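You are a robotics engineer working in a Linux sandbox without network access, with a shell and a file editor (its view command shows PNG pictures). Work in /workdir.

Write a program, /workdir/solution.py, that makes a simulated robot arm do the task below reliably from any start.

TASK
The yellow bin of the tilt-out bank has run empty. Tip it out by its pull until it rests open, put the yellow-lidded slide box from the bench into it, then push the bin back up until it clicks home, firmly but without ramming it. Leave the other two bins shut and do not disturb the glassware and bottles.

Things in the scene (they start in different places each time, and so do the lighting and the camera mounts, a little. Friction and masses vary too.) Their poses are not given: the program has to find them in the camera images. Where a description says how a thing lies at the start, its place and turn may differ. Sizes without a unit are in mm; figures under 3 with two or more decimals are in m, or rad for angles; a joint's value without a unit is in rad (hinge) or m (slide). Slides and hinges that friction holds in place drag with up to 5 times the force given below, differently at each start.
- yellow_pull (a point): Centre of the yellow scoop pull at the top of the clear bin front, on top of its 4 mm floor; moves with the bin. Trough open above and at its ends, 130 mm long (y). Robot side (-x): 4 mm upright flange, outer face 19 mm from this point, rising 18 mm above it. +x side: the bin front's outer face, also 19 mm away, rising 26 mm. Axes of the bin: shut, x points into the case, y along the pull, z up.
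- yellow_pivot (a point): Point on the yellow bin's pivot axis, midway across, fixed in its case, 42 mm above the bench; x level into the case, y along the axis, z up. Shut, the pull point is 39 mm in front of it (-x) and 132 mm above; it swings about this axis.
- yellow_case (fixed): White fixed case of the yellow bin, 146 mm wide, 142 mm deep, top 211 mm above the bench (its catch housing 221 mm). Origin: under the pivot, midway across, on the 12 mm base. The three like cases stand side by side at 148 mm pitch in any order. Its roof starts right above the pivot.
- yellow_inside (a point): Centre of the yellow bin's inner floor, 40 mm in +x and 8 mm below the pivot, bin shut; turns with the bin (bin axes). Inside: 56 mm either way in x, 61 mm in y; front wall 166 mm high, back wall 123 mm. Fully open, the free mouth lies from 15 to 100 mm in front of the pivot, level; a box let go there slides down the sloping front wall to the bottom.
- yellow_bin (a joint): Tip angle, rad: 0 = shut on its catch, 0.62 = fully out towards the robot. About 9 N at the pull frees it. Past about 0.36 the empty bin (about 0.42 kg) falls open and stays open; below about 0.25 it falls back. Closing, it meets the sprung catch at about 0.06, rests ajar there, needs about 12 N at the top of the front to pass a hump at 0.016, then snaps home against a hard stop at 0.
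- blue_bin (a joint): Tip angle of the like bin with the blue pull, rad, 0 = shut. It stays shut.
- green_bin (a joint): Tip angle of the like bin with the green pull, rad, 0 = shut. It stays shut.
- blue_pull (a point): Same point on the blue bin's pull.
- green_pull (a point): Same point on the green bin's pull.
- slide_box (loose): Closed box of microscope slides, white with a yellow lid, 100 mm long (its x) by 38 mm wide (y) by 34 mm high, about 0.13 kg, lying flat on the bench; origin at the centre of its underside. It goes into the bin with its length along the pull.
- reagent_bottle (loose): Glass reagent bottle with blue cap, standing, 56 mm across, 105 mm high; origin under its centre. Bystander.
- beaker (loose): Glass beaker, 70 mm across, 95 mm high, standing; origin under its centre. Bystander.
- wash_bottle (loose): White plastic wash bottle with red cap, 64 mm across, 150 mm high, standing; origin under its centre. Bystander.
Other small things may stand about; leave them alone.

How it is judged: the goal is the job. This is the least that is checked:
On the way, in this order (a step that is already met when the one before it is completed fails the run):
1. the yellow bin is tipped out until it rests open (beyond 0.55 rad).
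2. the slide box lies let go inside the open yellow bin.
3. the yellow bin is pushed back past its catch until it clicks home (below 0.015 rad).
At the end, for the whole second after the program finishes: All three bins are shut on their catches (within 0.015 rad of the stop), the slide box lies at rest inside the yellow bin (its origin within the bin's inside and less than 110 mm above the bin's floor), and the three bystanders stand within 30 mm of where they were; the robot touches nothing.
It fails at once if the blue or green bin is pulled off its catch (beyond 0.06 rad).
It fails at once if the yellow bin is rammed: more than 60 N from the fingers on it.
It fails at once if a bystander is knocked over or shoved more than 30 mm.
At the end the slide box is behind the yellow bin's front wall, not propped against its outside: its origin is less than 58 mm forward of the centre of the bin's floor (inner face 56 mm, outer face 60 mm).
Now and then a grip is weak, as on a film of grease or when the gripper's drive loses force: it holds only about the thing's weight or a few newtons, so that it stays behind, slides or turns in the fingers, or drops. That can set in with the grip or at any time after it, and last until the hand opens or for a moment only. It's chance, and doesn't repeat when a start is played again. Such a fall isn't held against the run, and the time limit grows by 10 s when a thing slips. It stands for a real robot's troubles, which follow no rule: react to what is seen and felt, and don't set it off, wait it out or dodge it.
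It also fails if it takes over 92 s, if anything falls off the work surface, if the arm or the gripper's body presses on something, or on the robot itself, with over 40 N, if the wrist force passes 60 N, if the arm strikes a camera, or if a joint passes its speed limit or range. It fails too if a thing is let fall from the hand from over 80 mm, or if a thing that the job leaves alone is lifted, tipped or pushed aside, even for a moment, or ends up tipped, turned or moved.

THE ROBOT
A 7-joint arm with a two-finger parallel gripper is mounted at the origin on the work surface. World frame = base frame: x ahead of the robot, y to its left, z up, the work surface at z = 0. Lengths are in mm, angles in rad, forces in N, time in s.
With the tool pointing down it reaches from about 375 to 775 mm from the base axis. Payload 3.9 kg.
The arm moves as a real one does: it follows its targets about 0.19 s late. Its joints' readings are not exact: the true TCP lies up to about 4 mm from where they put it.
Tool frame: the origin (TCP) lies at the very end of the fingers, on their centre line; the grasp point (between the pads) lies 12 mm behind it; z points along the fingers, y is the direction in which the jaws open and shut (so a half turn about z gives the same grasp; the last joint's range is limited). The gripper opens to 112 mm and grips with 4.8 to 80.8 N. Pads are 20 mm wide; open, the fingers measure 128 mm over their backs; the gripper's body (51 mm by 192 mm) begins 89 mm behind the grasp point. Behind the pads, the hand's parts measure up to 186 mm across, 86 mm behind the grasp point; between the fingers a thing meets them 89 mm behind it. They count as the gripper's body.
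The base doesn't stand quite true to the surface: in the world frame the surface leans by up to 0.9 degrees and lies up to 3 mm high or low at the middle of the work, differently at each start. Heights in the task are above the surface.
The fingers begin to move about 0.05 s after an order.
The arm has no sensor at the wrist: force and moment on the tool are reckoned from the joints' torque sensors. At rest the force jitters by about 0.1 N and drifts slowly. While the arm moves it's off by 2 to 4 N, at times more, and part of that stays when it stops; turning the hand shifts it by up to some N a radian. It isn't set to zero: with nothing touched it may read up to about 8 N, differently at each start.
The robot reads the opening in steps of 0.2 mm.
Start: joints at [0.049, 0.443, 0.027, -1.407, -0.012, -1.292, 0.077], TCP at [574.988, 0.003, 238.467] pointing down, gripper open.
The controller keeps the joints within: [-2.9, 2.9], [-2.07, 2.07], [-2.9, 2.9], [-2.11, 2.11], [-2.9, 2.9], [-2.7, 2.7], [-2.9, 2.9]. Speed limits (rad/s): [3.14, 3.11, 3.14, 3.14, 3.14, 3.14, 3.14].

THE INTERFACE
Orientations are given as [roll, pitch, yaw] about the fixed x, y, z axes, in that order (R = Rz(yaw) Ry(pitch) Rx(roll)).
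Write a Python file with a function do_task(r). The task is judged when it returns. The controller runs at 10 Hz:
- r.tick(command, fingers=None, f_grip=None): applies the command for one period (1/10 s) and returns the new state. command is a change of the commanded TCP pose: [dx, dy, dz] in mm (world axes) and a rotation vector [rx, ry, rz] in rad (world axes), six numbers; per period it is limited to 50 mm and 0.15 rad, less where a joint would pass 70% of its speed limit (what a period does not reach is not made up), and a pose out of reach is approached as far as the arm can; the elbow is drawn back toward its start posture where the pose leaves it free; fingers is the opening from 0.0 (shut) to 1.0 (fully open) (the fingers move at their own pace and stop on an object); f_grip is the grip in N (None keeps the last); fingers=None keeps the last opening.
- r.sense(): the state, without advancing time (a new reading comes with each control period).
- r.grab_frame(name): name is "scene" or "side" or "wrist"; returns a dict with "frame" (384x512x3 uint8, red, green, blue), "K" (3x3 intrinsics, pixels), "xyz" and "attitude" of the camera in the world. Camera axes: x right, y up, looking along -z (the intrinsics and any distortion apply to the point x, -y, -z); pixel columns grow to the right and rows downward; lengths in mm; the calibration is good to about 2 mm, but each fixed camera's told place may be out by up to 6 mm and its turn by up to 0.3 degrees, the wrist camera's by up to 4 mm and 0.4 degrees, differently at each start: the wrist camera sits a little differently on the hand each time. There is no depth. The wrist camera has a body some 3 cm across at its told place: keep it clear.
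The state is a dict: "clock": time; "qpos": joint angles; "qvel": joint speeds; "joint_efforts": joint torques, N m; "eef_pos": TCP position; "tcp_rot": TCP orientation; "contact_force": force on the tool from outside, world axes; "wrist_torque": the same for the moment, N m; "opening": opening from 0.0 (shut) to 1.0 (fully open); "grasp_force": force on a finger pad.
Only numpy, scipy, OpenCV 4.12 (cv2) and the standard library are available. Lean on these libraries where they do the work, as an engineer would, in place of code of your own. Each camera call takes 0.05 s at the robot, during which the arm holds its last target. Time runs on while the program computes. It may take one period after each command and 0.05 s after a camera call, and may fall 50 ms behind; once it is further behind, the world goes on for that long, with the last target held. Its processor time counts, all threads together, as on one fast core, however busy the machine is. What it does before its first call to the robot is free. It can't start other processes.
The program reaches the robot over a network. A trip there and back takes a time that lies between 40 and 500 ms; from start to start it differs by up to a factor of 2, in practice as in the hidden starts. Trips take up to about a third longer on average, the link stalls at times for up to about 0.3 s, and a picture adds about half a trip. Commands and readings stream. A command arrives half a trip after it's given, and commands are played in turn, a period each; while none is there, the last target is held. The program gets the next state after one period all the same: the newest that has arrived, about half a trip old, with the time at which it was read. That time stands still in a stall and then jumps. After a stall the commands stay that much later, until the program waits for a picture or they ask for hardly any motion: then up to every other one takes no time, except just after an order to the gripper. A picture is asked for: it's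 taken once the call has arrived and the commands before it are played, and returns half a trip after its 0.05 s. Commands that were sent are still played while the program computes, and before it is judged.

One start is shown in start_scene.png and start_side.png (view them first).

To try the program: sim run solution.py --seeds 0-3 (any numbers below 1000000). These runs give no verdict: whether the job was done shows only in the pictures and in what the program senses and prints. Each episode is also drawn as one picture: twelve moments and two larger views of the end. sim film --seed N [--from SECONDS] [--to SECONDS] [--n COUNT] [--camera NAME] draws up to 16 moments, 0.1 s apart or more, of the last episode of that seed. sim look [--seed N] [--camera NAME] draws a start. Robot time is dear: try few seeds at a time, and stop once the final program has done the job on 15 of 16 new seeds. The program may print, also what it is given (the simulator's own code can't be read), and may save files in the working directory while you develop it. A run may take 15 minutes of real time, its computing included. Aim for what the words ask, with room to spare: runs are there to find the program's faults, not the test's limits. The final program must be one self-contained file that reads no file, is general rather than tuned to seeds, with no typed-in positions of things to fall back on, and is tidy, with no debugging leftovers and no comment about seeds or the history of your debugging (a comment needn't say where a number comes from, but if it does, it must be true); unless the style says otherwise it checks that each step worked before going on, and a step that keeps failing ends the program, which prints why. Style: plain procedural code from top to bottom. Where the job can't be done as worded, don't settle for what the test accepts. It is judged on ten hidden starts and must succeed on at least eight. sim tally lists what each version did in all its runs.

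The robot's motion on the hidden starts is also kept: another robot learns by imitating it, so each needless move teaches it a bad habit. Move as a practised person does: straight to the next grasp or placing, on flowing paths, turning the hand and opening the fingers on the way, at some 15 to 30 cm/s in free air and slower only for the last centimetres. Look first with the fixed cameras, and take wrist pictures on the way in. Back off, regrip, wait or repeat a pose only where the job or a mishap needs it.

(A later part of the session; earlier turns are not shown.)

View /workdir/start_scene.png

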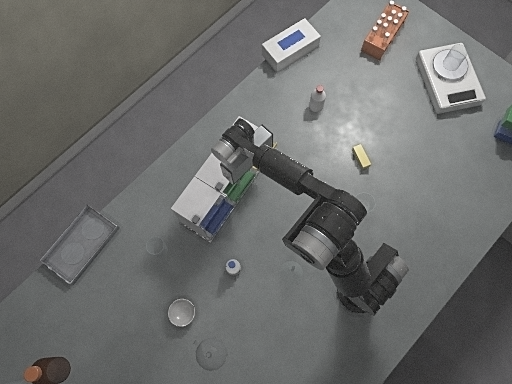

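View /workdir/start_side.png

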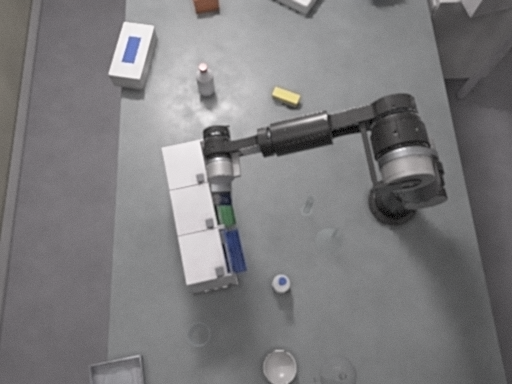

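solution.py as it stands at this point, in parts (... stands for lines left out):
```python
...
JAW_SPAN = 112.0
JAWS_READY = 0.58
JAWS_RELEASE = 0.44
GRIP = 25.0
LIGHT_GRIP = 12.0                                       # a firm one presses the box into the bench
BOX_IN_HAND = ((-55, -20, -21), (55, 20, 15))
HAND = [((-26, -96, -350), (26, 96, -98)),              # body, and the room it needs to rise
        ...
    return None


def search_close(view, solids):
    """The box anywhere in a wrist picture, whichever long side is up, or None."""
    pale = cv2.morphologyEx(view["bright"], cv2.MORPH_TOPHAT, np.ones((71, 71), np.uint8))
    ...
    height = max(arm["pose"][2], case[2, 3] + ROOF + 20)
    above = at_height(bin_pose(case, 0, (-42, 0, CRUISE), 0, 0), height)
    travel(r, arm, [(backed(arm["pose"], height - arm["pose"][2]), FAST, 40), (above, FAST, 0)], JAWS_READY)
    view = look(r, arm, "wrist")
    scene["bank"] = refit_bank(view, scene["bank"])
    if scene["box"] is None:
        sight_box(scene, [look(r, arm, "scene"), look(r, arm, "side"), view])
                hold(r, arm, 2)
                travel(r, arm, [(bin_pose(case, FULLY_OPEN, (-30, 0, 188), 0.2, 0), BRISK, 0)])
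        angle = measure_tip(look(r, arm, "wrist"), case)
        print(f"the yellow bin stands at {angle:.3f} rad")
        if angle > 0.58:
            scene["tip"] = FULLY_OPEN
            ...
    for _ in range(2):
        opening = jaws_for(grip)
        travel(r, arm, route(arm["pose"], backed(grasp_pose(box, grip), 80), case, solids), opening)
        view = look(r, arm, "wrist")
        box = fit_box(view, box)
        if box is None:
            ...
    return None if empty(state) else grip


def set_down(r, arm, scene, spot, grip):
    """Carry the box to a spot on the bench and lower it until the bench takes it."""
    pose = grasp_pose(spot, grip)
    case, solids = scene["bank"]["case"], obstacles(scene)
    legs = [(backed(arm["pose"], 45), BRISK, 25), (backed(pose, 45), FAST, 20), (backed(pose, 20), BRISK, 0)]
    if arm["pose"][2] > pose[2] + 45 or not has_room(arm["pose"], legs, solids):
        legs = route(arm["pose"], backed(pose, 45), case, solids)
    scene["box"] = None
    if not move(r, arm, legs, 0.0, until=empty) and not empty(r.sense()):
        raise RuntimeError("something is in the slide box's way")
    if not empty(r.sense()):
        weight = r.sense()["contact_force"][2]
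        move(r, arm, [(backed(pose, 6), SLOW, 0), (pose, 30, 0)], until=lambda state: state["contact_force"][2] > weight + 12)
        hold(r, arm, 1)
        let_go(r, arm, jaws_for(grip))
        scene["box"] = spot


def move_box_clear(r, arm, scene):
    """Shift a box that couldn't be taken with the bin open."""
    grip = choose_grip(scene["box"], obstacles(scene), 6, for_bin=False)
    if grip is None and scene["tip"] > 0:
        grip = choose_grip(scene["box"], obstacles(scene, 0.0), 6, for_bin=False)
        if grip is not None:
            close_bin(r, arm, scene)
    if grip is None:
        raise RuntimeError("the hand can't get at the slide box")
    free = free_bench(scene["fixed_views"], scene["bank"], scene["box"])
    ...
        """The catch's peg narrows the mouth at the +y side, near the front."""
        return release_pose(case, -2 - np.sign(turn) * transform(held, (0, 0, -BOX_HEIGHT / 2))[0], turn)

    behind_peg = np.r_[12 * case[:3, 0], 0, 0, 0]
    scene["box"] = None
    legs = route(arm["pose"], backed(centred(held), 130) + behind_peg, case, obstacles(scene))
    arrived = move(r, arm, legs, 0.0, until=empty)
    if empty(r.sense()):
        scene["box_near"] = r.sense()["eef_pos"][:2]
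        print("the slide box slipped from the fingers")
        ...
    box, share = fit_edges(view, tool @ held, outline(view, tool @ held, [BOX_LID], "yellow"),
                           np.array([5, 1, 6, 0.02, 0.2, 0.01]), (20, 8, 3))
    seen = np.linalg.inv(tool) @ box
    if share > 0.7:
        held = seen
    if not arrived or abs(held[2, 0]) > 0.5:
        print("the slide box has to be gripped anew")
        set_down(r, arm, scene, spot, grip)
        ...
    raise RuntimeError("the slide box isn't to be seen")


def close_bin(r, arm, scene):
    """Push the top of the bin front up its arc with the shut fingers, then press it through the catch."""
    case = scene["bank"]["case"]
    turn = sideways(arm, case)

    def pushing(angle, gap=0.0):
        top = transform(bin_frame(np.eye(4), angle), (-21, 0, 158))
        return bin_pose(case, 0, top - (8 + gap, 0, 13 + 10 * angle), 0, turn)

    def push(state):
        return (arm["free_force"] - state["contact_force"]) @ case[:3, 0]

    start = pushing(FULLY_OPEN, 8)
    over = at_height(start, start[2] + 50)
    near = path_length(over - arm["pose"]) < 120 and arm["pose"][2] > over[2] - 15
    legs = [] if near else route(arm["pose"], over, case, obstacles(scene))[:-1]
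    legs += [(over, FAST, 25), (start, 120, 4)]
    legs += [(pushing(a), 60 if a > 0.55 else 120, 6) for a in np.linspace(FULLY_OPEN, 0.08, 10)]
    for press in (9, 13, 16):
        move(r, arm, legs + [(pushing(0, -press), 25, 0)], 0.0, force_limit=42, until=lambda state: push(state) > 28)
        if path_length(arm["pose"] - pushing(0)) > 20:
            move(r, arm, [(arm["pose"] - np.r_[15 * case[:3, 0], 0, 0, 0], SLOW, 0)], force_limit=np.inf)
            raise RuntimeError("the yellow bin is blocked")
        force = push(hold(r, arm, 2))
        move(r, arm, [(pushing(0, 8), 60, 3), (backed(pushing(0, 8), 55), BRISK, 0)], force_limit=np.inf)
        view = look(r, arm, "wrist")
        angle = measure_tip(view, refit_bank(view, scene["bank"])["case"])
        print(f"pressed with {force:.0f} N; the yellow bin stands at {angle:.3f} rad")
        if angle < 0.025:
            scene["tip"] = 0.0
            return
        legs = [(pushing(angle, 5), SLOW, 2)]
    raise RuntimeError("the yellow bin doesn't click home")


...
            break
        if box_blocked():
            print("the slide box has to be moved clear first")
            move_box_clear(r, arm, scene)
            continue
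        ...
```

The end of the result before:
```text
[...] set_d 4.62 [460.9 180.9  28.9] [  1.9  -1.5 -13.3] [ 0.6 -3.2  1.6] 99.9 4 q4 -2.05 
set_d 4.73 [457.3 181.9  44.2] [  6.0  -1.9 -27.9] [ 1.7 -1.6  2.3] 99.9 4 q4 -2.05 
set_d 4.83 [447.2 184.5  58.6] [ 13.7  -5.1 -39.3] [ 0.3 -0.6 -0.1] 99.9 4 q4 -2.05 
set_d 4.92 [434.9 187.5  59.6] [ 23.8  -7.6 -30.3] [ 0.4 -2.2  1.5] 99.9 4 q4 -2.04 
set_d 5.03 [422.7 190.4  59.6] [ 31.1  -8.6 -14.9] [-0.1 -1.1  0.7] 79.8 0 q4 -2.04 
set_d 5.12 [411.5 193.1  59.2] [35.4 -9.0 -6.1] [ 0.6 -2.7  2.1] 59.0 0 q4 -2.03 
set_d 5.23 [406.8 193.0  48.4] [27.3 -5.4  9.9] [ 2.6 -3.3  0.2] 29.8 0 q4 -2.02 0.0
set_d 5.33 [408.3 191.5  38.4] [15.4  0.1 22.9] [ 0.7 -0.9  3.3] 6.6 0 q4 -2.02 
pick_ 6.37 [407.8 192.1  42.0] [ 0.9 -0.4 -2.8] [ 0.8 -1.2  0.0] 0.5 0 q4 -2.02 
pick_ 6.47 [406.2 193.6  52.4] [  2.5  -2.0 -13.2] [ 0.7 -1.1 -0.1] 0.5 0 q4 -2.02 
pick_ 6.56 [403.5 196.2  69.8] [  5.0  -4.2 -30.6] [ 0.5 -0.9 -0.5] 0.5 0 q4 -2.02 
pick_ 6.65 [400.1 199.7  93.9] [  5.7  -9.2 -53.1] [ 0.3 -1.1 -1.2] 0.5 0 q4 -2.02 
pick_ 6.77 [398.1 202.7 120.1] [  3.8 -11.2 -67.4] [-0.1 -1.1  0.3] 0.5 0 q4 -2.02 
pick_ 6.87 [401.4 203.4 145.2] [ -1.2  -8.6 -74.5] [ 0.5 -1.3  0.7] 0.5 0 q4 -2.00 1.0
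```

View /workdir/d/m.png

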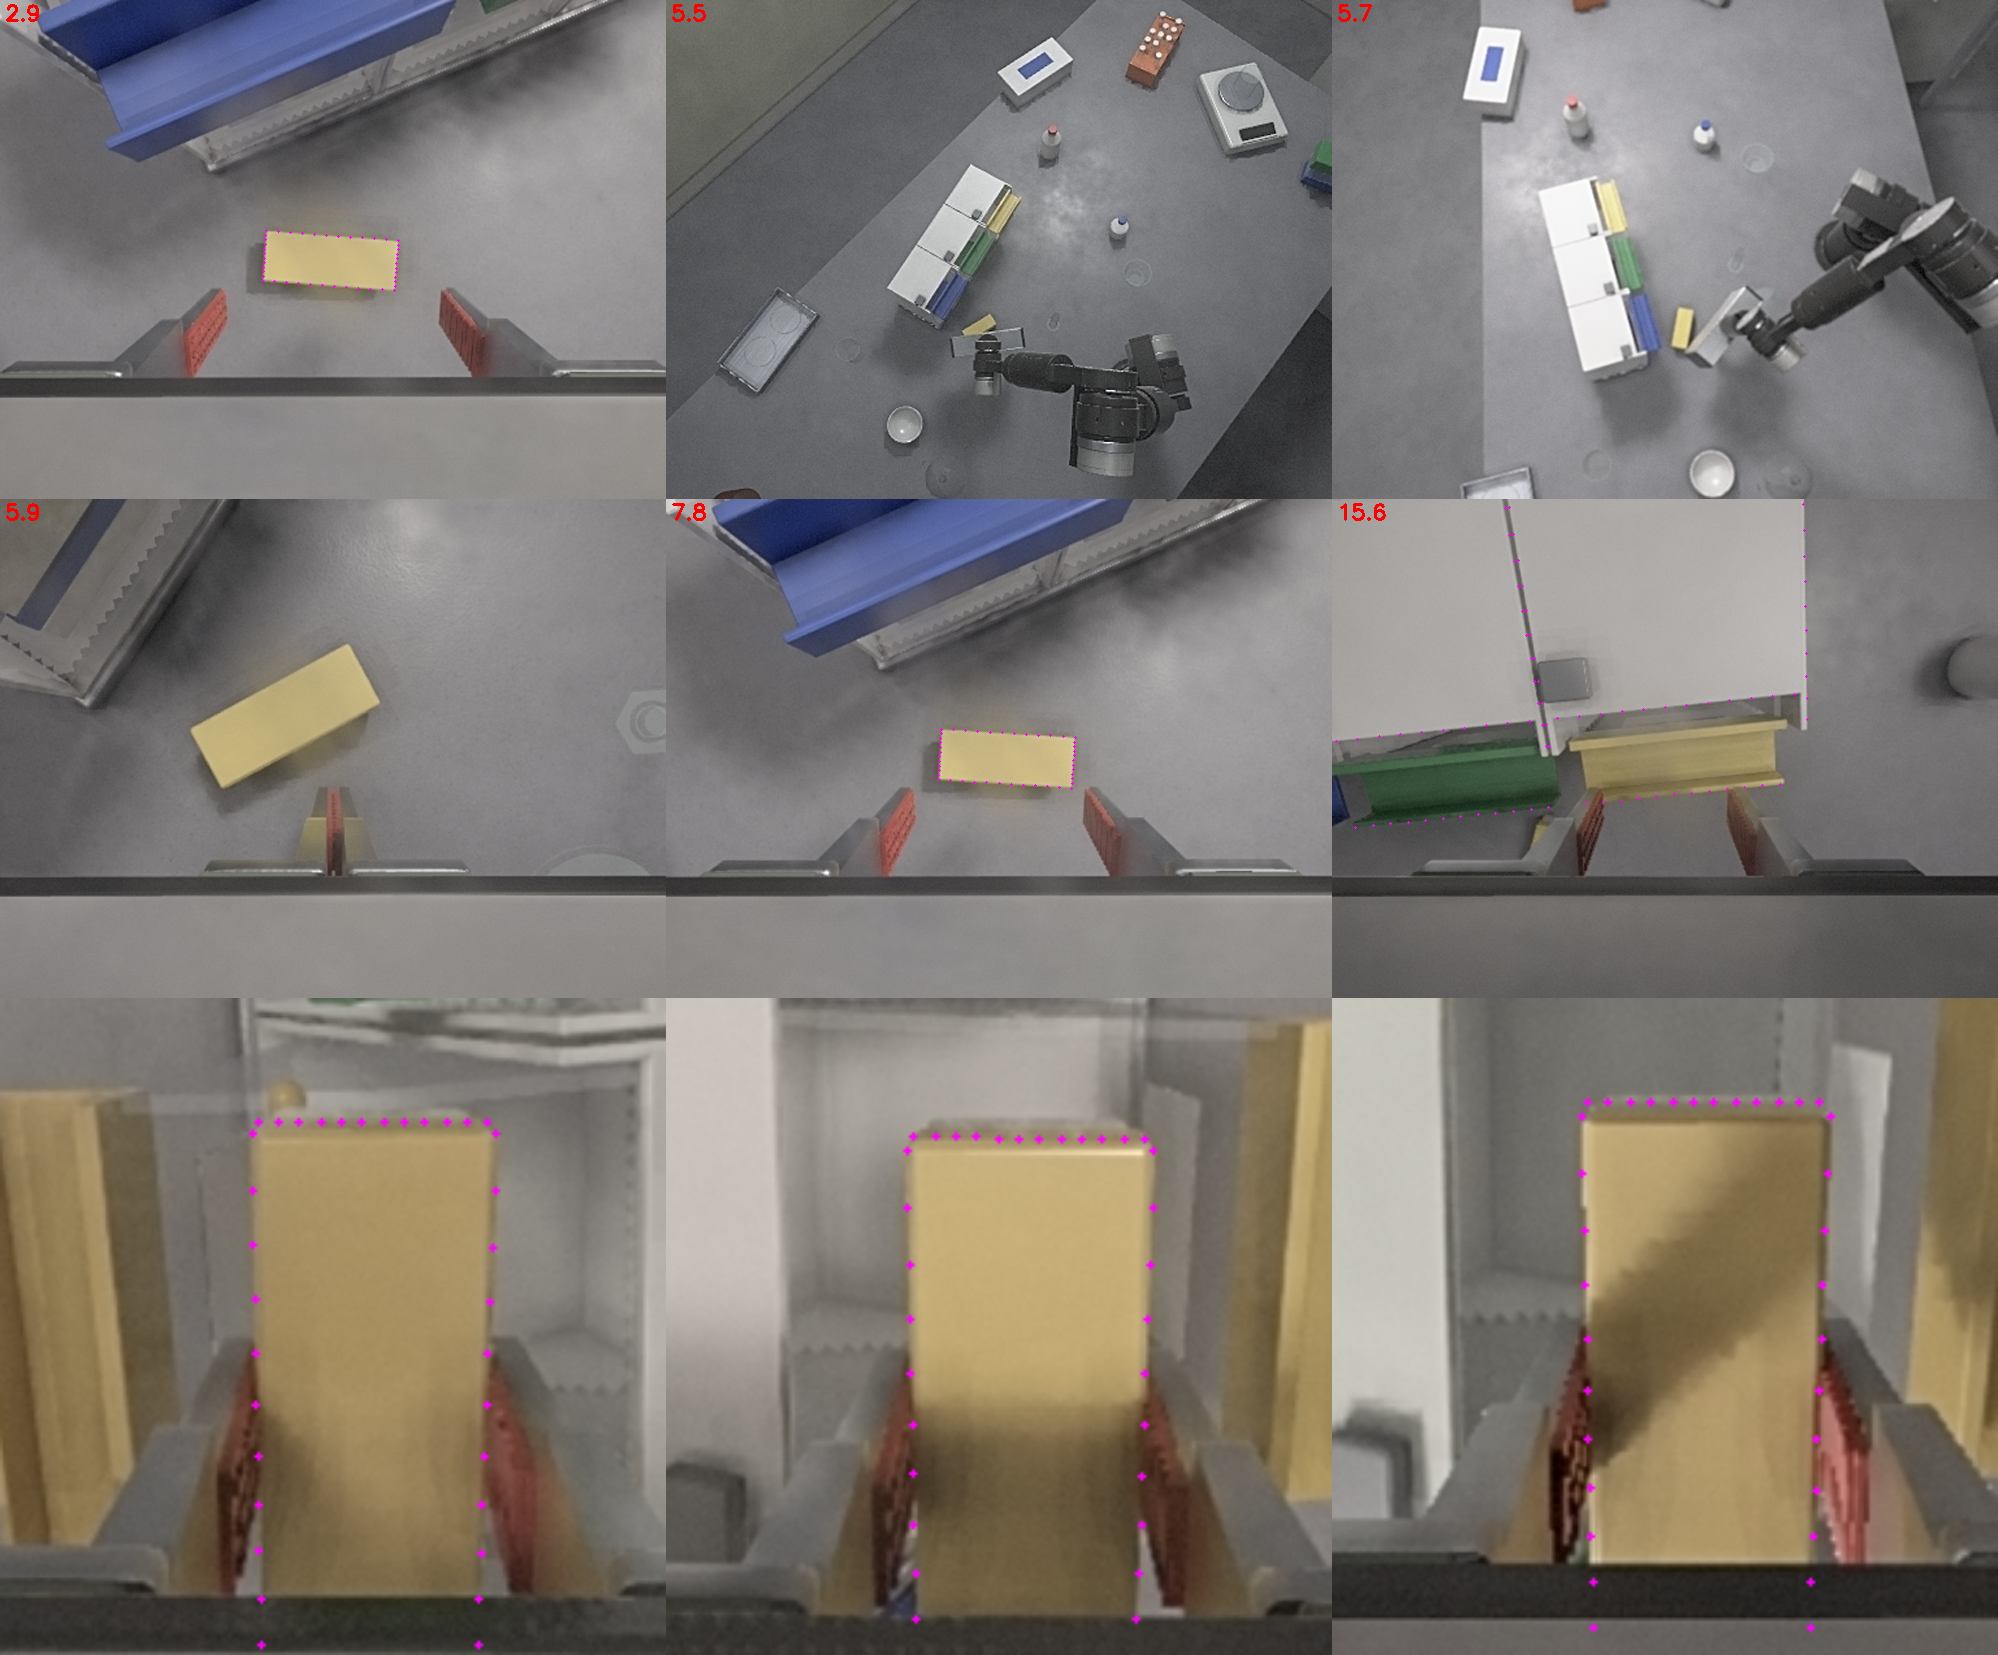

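```bash
cd /workdir; python3 - <<'E'
s=open('solution.py').read()
def rep(a,b):
    global s
    assert s.count(a)==1,a
    s=s.replace(a,b)
def fn(name,nxt,new):
    global s
    s=s[:s.index('def '+name+'(')]+new.strip('\n')+'\n\n\n'+s[s.index('def '+nxt+'('):]
rep('\nGRIP = 25.0','\nGRIP = 20.0')
rep('    if share > 0.7:\n        held','    if share > 0.45:\n        held')
fn('set_down','move_box_clear','''
def set_down(r, arm, scene, spot, grip):
    """Carry the box to a spot on the bench and lower it until the bench takes it."""
    def dropped(state):
        return state["opening"] < jaws_for(grip) - 0.33

    pose = grasp_pose(spot, grip)
    case, solids = scene["bank"]["case"], obstacles(scene)
    legs = [(backed(arm["pose"], 45), BRISK, 25), (backed(pose, 45), FAST, 20), (backed(pose, 25), BRISK, 0)]
    if arm["pose"][2] > pose[2] + 45 or not has_room(arm["pose"], legs, solids):
        legs = route(arm["pose"], backed(pose, 45), case, solids)
    scene["box"] = None
    arrived = move(r, arm, legs, until=dropped)
    if dropped(r.sense()):
        print("the slide box slipped from the fingers")
        scene["box_near"] = r.sense()["eef_pos"][:2]
        return
    if not arrived:
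        raise RuntimeError("something is in the slide box's way")
    weight = step(r, arm, arm["pose"], 0.0, LIGHT_GRIP)["contact_force"][2]
    move(r, arm, [(backed(pose, 6), SLOW, 0), (pose, 30, 0)], force_limit=35,
         until=lambda state: state["contact_force"][2] > weight + 12 or dropped(state))
    if not dropped(hold(r, arm, 1)):
        let_go(r, arm, jaws_for(grip))
        scene["box"] = spot
''')
rep('''    behind_peg = np.r_''','''    def failing(state):
        """The box is gone, or the grip has gone weak too far from the bin to carry on."""
        far = np.linalg.norm(arm["pose"][:3] - entry[:3]) > 70
        return empty(state) or (far and state["grasp_force"] < 0.5 * LIGHT_GRIP)

    behind_peg = np.r_''')
rep('''    legs = route(arm["pose"], backed(centred(held), 130) + behind_peg, case, obstacles(scene))
    arrived = move(r, arm, legs, 0.0, until=empty)
''','''    entry = backed(centred(held), 130) + behind_peg
    arrived = move(r, arm, route(arm["pose"], entry, case, obstacles(scene)), 0.0, until=failing)
''')
a=s.index('    view = look(r, arm, "wrist")\n    tool =');b=s.index('    if not arrived or abs(held')
s=s[:a]+'''    if arrived:
        held = fit_held_box(look(r, arm, "wrist"), arm["mount"], held)
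'''+s[b:]
rep('def search_close(','''def fit_held_box(view, mount, held):
    """The box's frame in the tool frame, in case it has slid or turned; `held` if its lid isn't on top."""
    tool = view["camera"] @ np.linalg.inv(mount)
    box, share = fit_edges(view, tool @ held, outline(view, tool @ held, [BOX_LID], "yellow"),
                           np.array([5, 1, 6, 0.02, 0.2, 0.01]), (20, 8, 3))
    return np.linalg.inv(tool) @ box if share > 0.45 else held


def search_close(''')
fn('close_bin','refill','''
def close_bin(r, arm, scene):
    """Push the top of the bin front up its arc with the shut fingers, then press it through the catch."""
    case = scene["bank"]["case"]
    turn = sideways(arm, case)

    def pushing(angle, gap=0.0):
        top = transform(bin_frame(np.eye(4), angle), (-21, 0, 158))
        return bin_pose(case, 0, top - (8 + gap, 0, 13 + 10 * angle), 0, turn)

    def pressed_hard(state):
        return (arm["free_force"] - state["contact_force"]) @ case[:3, 0] > 28

    angle = FULLY_OPEN
    for press in (9, 13, 15):                           # the arm gives about 1 mm for 2.5 N
        start = pushing(angle, 7)
        over = at_height(start, start[2] + 50)
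        near = path_length(over - arm["pose"]) < 120 and arm["pose"][2] > over[2] - 15
        legs = [] if near else route(arm["pose"], over, case, obstacles(scene))[:-1]
        legs += [(over, FAST, 25), (start, 120, 4)]
        legs += [(pushing(a), 60 if a > angle - 0.03 else 120, 6) for a in np.arange(angle, 0.07, -0.06)]
        move(r, arm, legs + [(pushing(0, -press), 25, 0)], 0.0, force_limit=42, until=pressed_hard)
        hold(r, arm, 2)
        reached = min(np.arange(0, FULLY_OPEN, 0.02), key=lambda a: path_length(pushing(a, -press) - arm["pose"]))
        move(r, arm, [(pushing(reached, 8), 60, 3), (backed(pushing(reached, 8), 55), BRISK, 0)], force_limit=42)
        view = look(r, arm, "wrist")
        angle = measure_tip(view, refit_bank(view, scene["bank"])["case"])
        print(f"pushed, the yellow bin stands at {angle:.3f} rad")
        if angle < 0.013:
            scene["tip"] = 0.0
            return
    raise RuntimeError("the yellow bin doesn't click home")
''')
rep('print(f"the yellow bin stands','print(f"pulled, the yellow bin stands')
open('solution.py','w').write(s)
E
awk 'length>120{print FILENAME": "FNR}' solution.py; python3 -m pyflakes solution.py 2>&1 | head; sed -n '1,60p;/^def box_in_bin/,$p' solution.py
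```

```text
solution.py: 543
solution.py: 746
"""Refill the yellow tilt-out bin: tip it open, put the slide box in, push it home.

Units are mm, rad, N and s. A frame is a 4x4 matrix. The case frame lies on the yellow
bin's pivot (x into the case, y along the axis, z up); the bin frame is the case frame
turned by the tip angle. A hand pose is [x, y, z, lean_x, lean_y, yaw]: pointing down,
turned by yaw, then leant by a level rotation vector.
"""
import itertools

import cv2
import numpy as np
from scipy import ndimage, optimize
from scipy.spatial.transform import Rotation

# The bank, measured from a bin's pivot.
PITCH = 148.0
PIVOT_HEIGHT = 42.0
ROOF = 169.0
FULLY_OPEN = 0.62
# A block is given by two opposite corners.
CASES = [((0, -222, -30), (122, 222, ROOF)),            # all three, from the middle pivot
         ((5, -222, ROOF), (40, 222, ROOF + 10)),       # catch housings
         ((-50, -232, -42), (130, 232, -30))]           # base
PULL = [((-58, -65, 128), (-20, 65, 150)),              # trough
        ((-21, -65, 128), (-15, 65, 159))]              # its band along the top of the front wall
BIN = [((-20, -65, -12), (-15, 65, 159)),               # front wall
       ((-20, -65, -12), (30, -61, 158)),               # side walls, as far as they come out
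       ((-20, 52, -12), (30, 70, 164))]
CRUISE = ROOF + 28                                      # heights at which the TCP travels
OVER_GLASSWARE = 160 - PIVOT_HEIGHT

# The slide box, measured from the centre of its top face.
BOX_HEIGHT = 34.0
BOX_LID = ((-50, -19, -12), (50, 19, 0))
BOX_FACE = ((-50, -18, 0), (50, 18, 0))                 # any long side, once it has tumbled
BOX_BODY = ((-50, -18, -36), (50, 18, 0))
GRIP_DEPTH = 21.0                                       # of the fingertips, to carry it
SHIFT_DEPTH = 16.0                                      # and to shift it on the bench

# The hand, in the tool frame, and the arm.
JAW_SPAN = 112.0
JAWS_READY = 0.58
JAWS_RELEASE = 0.44
GRIP = 20.0
LIGHT_GRIP = 12.0                                       # a firm one presses the box into the bench
BOX_IN_HAND = ((-55, -20, -21), (55, 20, 15))
HAND = [((-26, -96, -350), (26, 96, -98)),              # body, and the room it needs to rise
        ((-50, -50, -350), (50, 50, -165)),             # wrist
        ((0, -25, -350), (93, 25, -173))]               # camera
SHOULDER = np.array([0, 0, 277.0])
TOOL_LENGTH = 352.0
WRIST_RANGE = (437.0, 820.0)                            # from the shoulder
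MOST_TURN = 2.7                                         # of the hand against the arm

PERIOD = 0.1
FAST, BRISK, SLOW = 280.0, 170.0, 80.0
ACCELERATION = 800.0
TURN_LEVER = 205.0                                      # path length that one rad of turning counts as


def box_in_bin(view, case):
    """Whether the lid, or the outline of a white side, is seen at the bottom of the open bin."""
    inside = bin_frame(case, FULLY_OPEN)
    bottom = silhouette(view, inside, [((-16, -35, -8), (60, 35, 40))])
    yellow = view["yellow"][bottom * view["clear"] > 0]
    if np.sum(yellow > np.percentile(yellow, 25) + 0.035) > 120:
        return True
    for y in (-7, 7):
        guess = inside @ frame((2, y, 28), (0, 0, np.pi / 2))
        edges = outline(view, guess, [BOX_FACE], "bright")
        if fit_edges(view, guess, edges, np.array([6, 4, 3, 0.2, 0.01, 0.05]), (8, 4, 2))[1] > 0.62:
            return True
    return False


def free_bench(views, bank, box):
    """Bench map of the distance to the nearest other thing; glass shows by its faint edges."""
    known = [(bank["middle"], ((-85, -245, -PIVOT_HEIGHT), (145, 245, ROOF))),
             (box, ((-75, -45, -BOX_HEIGHT), (75, 45, 0)))]
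    detail = []
    for view in views:
        edges = abs(cv2.GaussianBlur(view["bright"], (0, 0), 0.8) - cv2.GaussianBlur(view["bright"], (0, 0), 2.5))
        edges = cv2.blur(edges, (7, 7))
        detail.append(bench_map(view, edges / np.median(edges), 0, known))
    things = ndimage.binary_opening(np.min(detail, 0) > 2.4, iterations=2)
    return CELL * ndimage.distance_transform_edt(~things)


# ---------------------------------------------------------------- planning

def backed(pose, distance):
    """The pose drawn back along the fingers."""
    return np.r_[transform(hand_frame(pose), (0, 0, -distance)), pose[3:]]


def at_height(pose, z):
    return np.r_[pose[:2], z, pose[3:]]


def reachable(pose):
    return WRIST_RANGE[0] < np.linalg.norm(backed(pose, TOOL_LENGTH)[:3] - SHOULDER) < WRIST_RANGE[1]


def bin_pose(case, angle, point, lean, turn):
    """TCP at a point of the bin tipped by `angle`, turned from the case's x by `turn`.

    The hand leans away from the case by `lean`, or less where the elbow can't fold that far.
    """
    for lean in np.arange(lean, -0.2, -0.01):
        pose = np.r_[transform(bin_frame(case, angle), point), -lean * case[:2, 1], heading(case) + turn]
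        if reachable(pose):
            return pose
    raise RuntimeError("the yellow bin is out of reach")


def clearance(ours, theirs):
    """The least gap between two lists of (frame, block), by separating axes."""
    def unpack(solids):
        return (np.array([transform(matrix, np.mean(block, 0)) for matrix, block in solids]),
                np.array([matrix[:3, :3].T for matrix, _ in solids]),
                np.ptp([block for _, block in solids], axis=1) / 2)

    i, j = np.indices((len(ours), len(theirs))).reshape(2, -1)
    centre_a, axes_a, half_a = (part[i] for part in unpack(ours))
    centre_b, axes_b, half_b = (part[j] for part in unpack(theirs))
    faces = np.hstack([axes_a, axes_b])
    axes = np.hstack([faces, np.cross(axes_a[:, :, None], axes_b[:, None]).reshape(-1, 9, 3) + 1e-9])
    axes /= np.linalg.norm(axes, axis=2, keepdims=True)
    extent = abs(axes @ faces.transpose(0, 2, 1)) @ np.hstack([half_a, half_b])[..., None]
    return (abs(axes @ (centre_a - centre_b)[..., None]) - extent).max(1).min()


def hand_solids(pose, opening=JAWS_READY):
    tool, back = hand_frame(pose), opening * JAW_SPAN / 2 + 8
    return [(tool, block) for block in HAND + [((-16, -back, -98), (16, back, 0))]]


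def jaws_for(grip):
    return 1.0 if abs(grip[0]) == np.pi / 2 else JAWS_READY


def grasp_pose(box, grip):
    """The hand's pose for a grip: turn from the box's x, lean about its x and y, shift off centre, depth."""
    turn, roll, pitch, shift, depth = grip
    yaw = bearing(box) + wrapped(heading(box) + turn - bearing(box))
    centre = transform(box, (shift * np.cos(turn), shift * np.sin(turn), -BOX_HEIGHT / 2))
    return backed(np.r_[centre, box[:2, :2] @ (roll, pitch), yaw], BOX_HEIGHT / 2 - depth)


def grasp_room(box, grip, solids):
    """How much room a grip leaves around the hand and around the box as it is lifted."""
    pose = grasp_pose(box, grip)
    if abs(pose[5] - bearing(box)) > MOST_TURN or not reachable(pose):
        return -np.inf
    rises = (100, 150, 200) if grip[4] == GRIP_DEPTH else (45,)
    lifted = [(frame(backed(pose, rise)[:3] - pose[:3]) @ box, ((-50, -19, -40), (50, 19, 10))) for rise in rises]
    return clearance(hand_solids(pose, jaws_for(grip)) + lifted, solids)


def choose_grip(box, solids, least, for_bin=True):
    """The plainest grip that leaves the hand room, or None.

    Only a fairly straight grip across the width fits into the bin; any will do to shift the box.
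    """
    leans, steep = np.arange(-2, 3) * 0.1, np.arange(-6, 7) * 0.07
    if for_bin:
        grips = list(itertools.product((0, np.pi), leans, leans, (0, -14, 14), [GRIP_DEPTH]))
    else:
        grips = list(itertools.product((0, np.pi), leans, steep, (0, -18, 18, -36, 36), [SHIFT_DEPTH]))
        grips += itertools.product((-np.pi / 2, np.pi / 2), steep, [0], (0, -9, 9), [SHIFT_DEPTH])

    def awkwardness(grip):
        turn, roll, pitch, shift, _ = grip
        return abs(wrapped(heading(box) + turn)) + 12 * abs(roll) + 8 * abs(pitch) + 0.07 * abs(shift)

    best = None
    for grip in sorted(grips, key=awkwardness):
        room = grasp_room(box, grip, solids)
        if room > least:
            best, least = grip, room + 1
            if room > 12:
                break
    return best


def choose_spot(box, grip, solids, later_solids, free):
    """The nearest free place for the box from which it can be taken plainly among `later_solids`."""
    places, room = BENCH[::6, ::6].reshape(-1, 2), free[::6, ::6].ravel()
    cost = np.linalg.norm(places - box[:2, 3], axis=1) + 3 * np.maximum(110 - room, 0)
    for place in places[np.argsort(cost)[:250]]:
        for turn in (0, -0.5, 0.5, -1, 1, -1.5, 1.5):
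            spot = frame((*place, box[2, 3]), (0, 0, heading(box) + turn))
            plain = (0 if spot[0, 0] > 0 else np.pi, 0, 0, 0, GRIP_DEPTH)
            if (grasp_room(spot, plain, later_solids) > 20 and grasp_room(spot, grip, solids) > 12
                    and abs(grasp_pose(spot, grip)[5] - grasp_pose(box, grip)[5]) < 2):
                return spot
    raise RuntimeError("there is no free place to set the slide box down")


def path_length(change):
    return np.maximum(np.linalg.norm(change[..., :3], axis=-1), TURN_LEVER * np.linalg.norm(change[..., 3:], axis=-1))


def plan_path(start, legs):
    """One pose per period along legs of (pose, speed, radius by which its corner is rounded)."""
    poses, speeds = [start], [0.0]
    for i, (pose, speed, radius) in enumerate(legs):
        onward, onward_speed, _ = legs[min(i + 1, len(legs) - 1)]
        back, ahead = poses[-1] - pose, onward - pose
        enter = pose + back * min(1.0, radius / (path_length(back) + 1e-6))
        leave = pose + ahead * min(0.5, radius / (path_length(ahead) + 1e-6))
        t = np.linspace(0, 1, 31)[1:, None]
        poses += [*(poses[-1] + t * (enter - poses[-1])), *((1 - t) ** 2 * enter + 2 * t * (1 - t) * pose + t ** 2 * leave)]
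        speeds += [*np.full(30, speed), *np.linspace(speed, onward_speed, 30)]
    poses = np.array(poses)
    speeds[-1] = 0.0
    steps = path_length(np.diff(poses, axis=0)) + 1e-6
    way = np.r_[0, np.cumsum(steps)]
    speeds = np.sqrt(np.min(np.square(speeds) + 2 * ACCELERATION * abs(way[:, None] - way), 1))
    times = np.r_[0, np.cumsum(2 * steps / (speeds[1:] + speeds[:-1]))]
    ticks = np.linspace(0, times[-1], int(np.ceil(times[-1] / PERIOD)) + 1)[1:]
    return np.column_stack([np.interp(ticks, times, column) for column in poses.T])


def has_room(start, legs, solids):
    """Whether hand and box keep clear on the way, or at least as clear as at its ends."""
    rooms = [clearance(hand_solids(pose) + [(hand_frame(pose), BOX_IN_HAND)], solids)
             for pose in plan_path(start, legs)]
    return min(rooms) > min(rooms[0] - 3, rooms[-1] - 3, 20)


def route(start, goal, case, solids):
    """Legs up, across and down to the goal, as low and as rounded as the solids allow."""
    low, high = case[2, 3] + OVER_GLASSWARE, case[2, 3] + CRUISE
    for heights, radius in (((low, low), 75), ((low, high), 75), ((high, low), 75),
                            ((high, high), 130), ((high, high), 50), ((high, high), 15)):
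        rise, fall = (backed(pose, max(z - pose[2], 0)) for pose, z in zip((start, goal), heights))
        legs = [(rise, FAST, radius), (fall, FAST, radius), (goal, FAST, 0)]
        if has_room(start, legs, solids):
            break
    return legs


# ---------------------------------------------------------------- moving

def look(r, arm, name):
    view = make_view(r.grab_frame(name))
    if name == "wrist":
        view["camera"] = view["camera"] @ arm["mount_error"]
        view["clear"] = unhidden(view, arm["mount"], r.sense()["opening"])
        arm["free_force"] = r.sense()["contact_force"]
    return view


def step(r, arm, pose, fingers=None, grip_force=GRIP):
    turn = hand_frame(pose)[:3, :3] @ hand_frame(arm["pose"])[:3, :3].T
    command = np.r_[pose[:3] - arm["pose"][:3], Rotation.from_matrix(turn).as_rotvec()]
    arm["pose"] = pose
    return r.tick(command, fingers=fingers, f_grip=None if fingers is None else grip_force)


def hold(r, arm, periods):
    for _ in range(periods):
        step(r, arm, arm["pose"])
    return r.sense()


def move(r, arm, legs, fingers=None, force_limit=22.0, until=None):
    """Follow the legs, setting the fingers once they are clear of the bench.

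    False if `until` came true, or if the hand met something and backed off.
    """
    state = r.sense()
    harmless = np.array([state["contact_force"], arm["free_force"]])
    trail = [arm["pose"]]
    for pose in plan_path(arm["pose"], legs):
        if fingers is not None and state["eef_pos"][2] > BOX_HEIGHT + 15:
            state, fingers = step(r, arm, pose, fingers), None
        else:
            state = step(r, arm, pose)
        if np.linalg.norm(state["contact_force"] - harmless, axis=1).min() > force_limit:
            print("the hand met something")
            safe = trail[-7:][0]
            for earlier in np.linspace(pose, safe, int(path_length(pose - safe) / 28) + 2)[1:]:
                step(r, arm, earlier)
            hold(r, arm, 3)
            return False
        if until is not None and until(state):
            return False
        trail.append(pose)
    return True


def travel(r, arm, legs, fingers=None):
    if not move(r, arm, legs, fingers):
        raise RuntimeError("something is in the hand's way")


def empty(state):
    return state["opening"] * JAW_SPAN < 28


def let_go(r, arm, opening):
    step(r, arm, arm["pose"], opening)
    for _ in range(10):
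        if hold(r, arm, 1)["opening"] > opening - 0.02:
            return
    raise RuntimeError("the fingers don't open")


# ---------------------------------------------------------------- the job

def survey(r):
    """Look before moving. Returns what is known of the arm and of the scene."""
    views = [make_view(r.grab_frame(name)) for name in ("scene", "side", "wrist")]
    state, wrist = r.sense(), views[-1]
    tool = rpy_frame(state["eef_pos"], state["tcp_rot"])
    mount = calibrate_mount(wrist, tool)
    arm = {"pose": np.r_[state["eef_pos"], 0, 0, heading(tool)], "mount": mount,
           "mount_error": np.linalg.inv(wrist["camera"]) @ tool @ mount, "free_force": state["contact_force"]}
    wrist["camera"] = tool @ mount
    wrist["clear"] = unhidden(wrist, mount, state["opening"])
    guess, order = search_bank(views)
    middle, share = fit_bank(wrist, guess, order, (10, 10, 4, 0.004, 0.004, 0.05), (14, 7, 3))
    bank = describe_bank(middle if share > 0.5 else guess, order)
    scene = {"bank": bank, "tip": 0.0, "bottles": find_bottles(views[:2], bank_solids(bank, 0), arm["pose"]),
             "box_near": None, "box_touched": False}
    sight_box(scene, views)
    return arm, scene


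def sight_box(scene, views):
    solids = bank_solids(scene["bank"], scene["tip"])
    box, whole = search_lid(views, solids)
    scene.update(box=box if whole else None, fixed_views=views[:2])
    if not whole and scene["box_touched"]:
        scene["box"] = search_close(views[2], solids)
    if box is not None:
        scene["box_near"] = box[:2, 3]


def look_around(r, arm):
    return [look(r, arm, name) for name in ("scene", "side", "wrist")]


def obstacles(scene, tip=None):
    return bank_solids(scene["bank"], scene["tip"] if tip is None else tip) + scene["bottles"]


def refit_bank(view, bank):
    middle, share = fit_bank(view, bank["middle"], bank["order"], (5, 5, 1.5, 0.002, 0.002, 0.03), (12, 5, 3))
    if share < 0.4:
        raise RuntimeError("the wrist camera doesn't find the bank of bins")
    return describe_bank(middle, bank["order"])


def approach_pull(r, arm, scene):
    """Go above the yellow pull and measure the bank from there; look again for a box that the arm hid."""
    case = scene["bank"]["case"]
    height = max(arm["pose"][2], case[2, 3] + ROOF + 20)
    above = at_height(bin_pose(case, 0, (-42, 0, CRUISE), 0, 0), height)
    travel(r, arm, [(backed(arm["pose"], height - arm["pose"][2]), FAST, 40), (above, FAST, 0)], JAWS_READY)
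    view = look(r, arm, "wrist")
    scene["bank"] = refit_bank(view, scene["bank"])
    if scene["box"] is None:
        sight_box(scene, [look(r, arm, "scene"), look(r, arm, "side"), view])


def open_bin(r, arm, scene):
    """Hook both fingertips into the pull and draw it along its arc right to the stop."""
    case, angle = scene["bank"]["case"], 0.0
    for speed in (SLOW, SLOW / 2, SLOW / 2):
        # Half open, the trough is hard to enter from above: press on its flange instead.
        first, contact = ((-39, 0, 138), (-46, 0, 140)) if angle < 0.33 else ((-58, 0, 156), (-58, 0, 150))
        start = bin_pose(case, angle, first, 0.4 * angle, 0)
        over = backed(start, 40)
        legs = [(at_height(arm["pose"], max(arm["pose"][2], over[2])), BRISK, 15), (over, BRISK, 12), (start, speed, 0)]
        if move(r, arm, legs, force_limit=15):
            legs = [(bin_pose(case, a, contact, 0.4 * a, 0), 120 if 0.08 < a < 0.57 else 55, 6)
                    for a in np.linspace(angle, FULLY_OPEN, 12)]
            if move(r, arm, legs, force_limit=32):
                hold(r, arm, 2)
                travel(r, arm, [(bin_pose(case, FULLY_OPEN, (-30, 0, 188), 0.2, 0), BRISK, 0)])
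        angle = measure_tip(look(r, arm, "wrist"), case)
        print(f"pulled, the yellow bin stands at {angle:.3f} rad")
        if angle > 0.58:
            scene["tip"] = FULLY_OPEN
            return
    raise RuntimeError("the yellow bin doesn't stay open")


def pick_box(r, arm, scene, grip, for_bin):
    """Grip the box, looking at it on the way down. Returns the grip used, or None."""
    case, solids, box = scene["bank"]["case"], obstacles(scene), scene["box"]
    for _ in range(2):
        opening = jaws_for(grip)
        travel(r, arm, route(arm["pose"], backed(grasp_pose(box, grip), 80), case, solids), opening)
        view = look(r, arm, "wrist")
        box = fit_box(view, box)
        if box is None:
            box = search_close(view, solids)
        scene.update(box=box, box_touched=True)
        if box is None:
            return None
        if np.cos(grasp_pose(box, grip)[5] - arm["pose"][5]) < 0:
            box = scene["box"] = box @ frame(rotvec=(0, 0, np.pi))
        if grasp_room(box, grip, solids) < 6:
            grip = choose_grip(box, solids, 6, for_bin)
            if grip is None:
                return None
        grasp = grasp_pose(box, grip)
        if path_length(backed(grasp, 80) - arm["pose"]) < 70:
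            break
    else:
        return None
    if not move(r, arm, [(backed(grasp, 45), BRISK, 10), (backed(grasp, 20), BRISK, 0), (grasp, SLOW, 0)], force_limit=15):
        return None
    hold(r, arm, 2)
    step(r, arm, grasp, 0.0, LIGHT_GRIP)
    for _ in range(12):
        before, state = r.sense(), hold(r, arm, 1)
        still = state["clock"] > before["clock"] and abs(state["opening"] - before["opening"]) < 0.005
        if state["grasp_force"] > 0.7 * LIGHT_GRIP or (still and state["opening"] < opening - 0.05):
            break
    return None if empty(state) else grip


def set_down(r, arm, scene, spot, grip):
    """Carry the box to a spot on the bench and lower it until the bench takes it."""
    def dropped(state):
        return state["opening"] < jaws_for(grip) - 0.33

    pose = grasp_pose(spot, grip)
    case, solids = scene["bank"]["case"], obstacles(scene)
    legs = [(backed(arm["pose"], 45), BRISK, 25), (backed(pose, 45), FAST, 20), (backed(pose, 25), BRISK, 0)]
    if arm["pose"][2] > pose[2] + 45 or not has_room(arm["pose"], legs, solids):
        legs = route(arm["pose"], backed(pose, 45), case, solids)
    scene["box"] = None
    arrived = move(r, arm, legs, until=dropped)
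    if dropped(r.sense()):
        print("the slide box slipped from the fingers")
        scene["box_near"] = r.sense()["eef_pos"][:2]
        return
    if not arrived:
        raise RuntimeError("something is in the slide box's way")
    weight = step(r, arm, arm["pose"], 0.0, LIGHT_GRIP)["contact_force"][2]
    move(r, arm, [(backed(pose, 6), SLOW, 0), (pose, 30, 0)], force_limit=35,
         until=lambda state: state["contact_force"][2] > weight + 12 or dropped(state))
    if not dropped(hold(r, arm, 1)):
        let_go(r, arm, jaws_for(grip))
        scene["box"] = spot


def move_box_clear(r, arm, scene):
    """Shift a box that couldn't be taken with the bin open."""
    grip = choose_grip(scene["box"], obstacles(scene), 6, for_bin=False)
    if grip is None and scene["tip"] > 0:
        grip = choose_grip(scene["box"], obstacles(scene, 0.0), 6, for_bin=False)
        if grip is not None:
            close_bin(r, arm, scene)
    if grip is None:
        raise RuntimeError("the hand can't get at the slide box")
    free = free_bench(scene["fixed_views"], scene["bank"], scene["box"])
    grip = pick_box(r, arm, scene, grip, for_bin=False)
    if grip is not None:
        spot = choose_spot(scene["box"], grip, obstacles(scene), obstacles(scene, FULLY_OPEN), free)
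        set_down(r, arm, scene, spot, grip)
    if scene["box"] is None:
        find_box(r, arm, scene)


def sideways(arm, case):
    """The nearer of the two turns that point the jaws into the case."""
    return np.copysign(np.pi / 2, arm["pose"][5] - heading(case))


def release_pose(case, y, turn):
    """As deep in the open bin as the hand's body allows, with the opened fingers just off the front wall."""
    for lean in np.arange(0.42, 0, -0.02):
        slant = FULLY_OPEN - lean
        height = ROOF * np.cos(lean) - 91
        point = (33 - (11 + height * np.sin(slant)) / np.cos(slant), y, height)
        pose = np.r_[transform(bin_frame(case, lean), point), -lean * case[:2, 1], heading(case) + turn]
        if reachable(pose):
            return pose
    raise RuntimeError("the inside of the yellow bin is out of reach")


def place_box(r, arm, scene, grip):
    """Carry the box to the bin, see how it sits in the fingers, lower it and let go. True if it is in."""
    case, spot = scene["bank"]["case"], scene["box"]
    turn = sideways(arm, case)
    held = np.linalg.inv(hand_frame(arm["pose"])) @ spot

    def centred(held):
        """The catch's peg narrows the mouth at the +y side, near the front."""
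        return release_pose(case, -2 - np.sign(turn) * transform(held, (0, 0, -BOX_HEIGHT / 2))[0], turn)

    def failing(state):
        """The box is gone, or the grip has gone weak too far from the bin to carry on."""
        far = np.linalg.norm(arm["pose"][:3] - entry[:3]) > 70
        return empty(state) or (far and state["grasp_force"] < 0.5 * LIGHT_GRIP)

    behind_peg = np.r_[12 * case[:3, 0], 0, 0, 0]
    scene["box"] = None
    entry = backed(centred(held), 130) + behind_peg
    arrived = move(r, arm, route(arm["pose"], entry, case, obstacles(scene)), 0.0, until=failing)
    if empty(r.sense()):
        scene["box_near"] = r.sense()["eef_pos"][:2]
        print("the slide box slipped from the fingers")
        return False
    if arrived:
        held = fit_held_box(look(r, arm, "wrist"), arm["mount"], held)
    if not arrived or abs(held[2, 0]) > 0.5:
        print("the slide box has to be gripped anew")
        set_down(r, arm, scene, spot, grip)
        return False
    low = centred(held)
    legs = [(backed(low, 110) + behind_peg, BRISK, 10), (backed(low, 55) + behind_peg, BRISK, 20),
            (backed(low, 20), BRISK, 8), (low, SLOW, 0)]
    lowered = move(r, arm, legs, force_limit=15, until=empty)
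    if lowered:
        hold(r, arm, 1)
        let_go(r, arm, JAWS_RELEASE)
    travel(r, arm, [(backed(low, 108), FAST, 0)])
    if not lowered and not empty(r.sense()):
        set_down(r, arm, scene, spot, grip)
        return False
    view = look(r, arm, "wrist")
    if box_in_bin(view, case):
        return True
    print("the slide box left the fingers in the bin but can't be made out there; checking the bench")
    sight_box(scene, [look(r, arm, "scene"), look(r, arm, "side"), view])
    return scene["box"] is None


def find_box(r, arm, scene):
    """Look for the box from here, then from wherever else it might be seen. True if it lies in the bin."""
    case = scene["bank"]["case"]
    places = [transform(scene["bank"]["middle"], (-130, y, 0))[:2] for y in (200, -200)]
    if scene["box_near"] is not None:
        places.insert(0, scene["box_near"])
    lookouts = [np.r_[place, case[2, 3] + CRUISE, 0, 0, arm["pose"][5]] for place in places]
    over_bin = backed(release_pose(case, 0, sideways(arm, case)), 108)
    if scene["box_touched"] and scene["tip"] > 0:
        lookouts.insert(0 if path_length(over_bin - arm["pose"]) < 150 else 1, over_bin)
    for lookout in [None] + lookouts:
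        if lookout is not None:
            travel(r, arm, route(arm["pose"], lookout, case, obstacles(scene)), JAWS_READY)
        views = look_around(r, arm)
        sight_box(scene, views)
        if scene["box"] is not None:
            return False
        if scene["box_touched"] and path_length(over_bin - arm["pose"]) < 40 and box_in_bin(views[2], case):
            return True
    raise RuntimeError("the slide box isn't to be seen")


def close_bin(r, arm, scene):
    """Push the top of the bin front up its arc with the shut fingers, then press it through the catch."""
    case = scene["bank"]["case"]
    turn = sideways(arm, case)

    def pushing(angle, gap=0.0):
        top = transform(bin_frame(np.eye(4), angle), (-21, 0, 158))
        return bin_pose(case, 0, top - (8 + gap, 0, 13 + 10 * angle), 0, turn)

    def pressed_hard(state):
        return (arm["free_force"] - state["contact_force"]) @ case[:3, 0] > 28

    angle = FULLY_OPEN
    for press in (9, 13, 15):                           # the arm gives about 1 mm for 2.5 N
        start = pushing(angle, 7)
        over = at_height(start, start[2] + 50)
        near = path_length(over - arm["pose"]) < 120 and arm["pose"][2] > over[2] - 15
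        legs = [] if near else route(arm["pose"], over, case, obstacles(scene))[:-1]
        legs += [(over, FAST, 25), (start, 120, 4)]
        legs += [(pushing(a), 60 if a > angle - 0.03 else 120, 6) for a in np.arange(angle, 0.07, -0.06)]
        move(r, arm, legs + [(pushing(0, -press), 25, 0)], 0.0, force_limit=42, until=pressed_hard)
        hold(r, arm, 2)
        reached = min(np.arange(0, FULLY_OPEN, 0.02), key=lambda a: path_length(pushing(a, -press) - arm["pose"]))
        move(r, arm, [(pushing(reached, 8), 60, 3), (backed(pushing(reached, 8), 55), BRISK, 0)], force_limit=42)
        view = look(r, arm, "wrist")
        angle = measure_tip(view, refit_bank(view, scene["bank"])["case"])
        print(f"pushed, the yellow bin stands at {angle:.3f} rad")
        if angle < 0.013:
            scene["tip"] = 0.0
            return
    raise RuntimeError("the yellow bin doesn't click home")


def refill(r):
    def grip_for_bin():
        return choose_grip(scene["box"], obstacles(scene, FULLY_OPEN), 6 if scene["tip"] > 0 else 10)

    def box_blocked():
        return scene["box"] is not None and grip_for_bin() is None

    arm, scene = survey(r)
    for _ in range(7):
        if scene["tip"] == 0 and not box_blocked():
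            approach_pull(r, arm, scene)
            if not box_blocked():
                open_bin(r, arm, scene)
        if scene["box"] is None and find_box(r, arm, scene):
            break
        if box_blocked():
            print("the slide box has to be moved clear first")
            move_box_clear(r, arm, scene)
            continue
        grip = pick_box(r, arm, scene, grip_for_bin(), for_bin=True)
        if grip is not None and place_box(r, arm, scene, grip):
            break
    else:
        raise RuntimeError("the slide box can't be got into the bin")
    close_bin(r, arm, scene)


def do_task(r):
    try:
        refill(r)
        print("done: the slide box is in the yellow bin and the bin is shut")
    except RuntimeError as reason:
        print("stopped:", reason)
```

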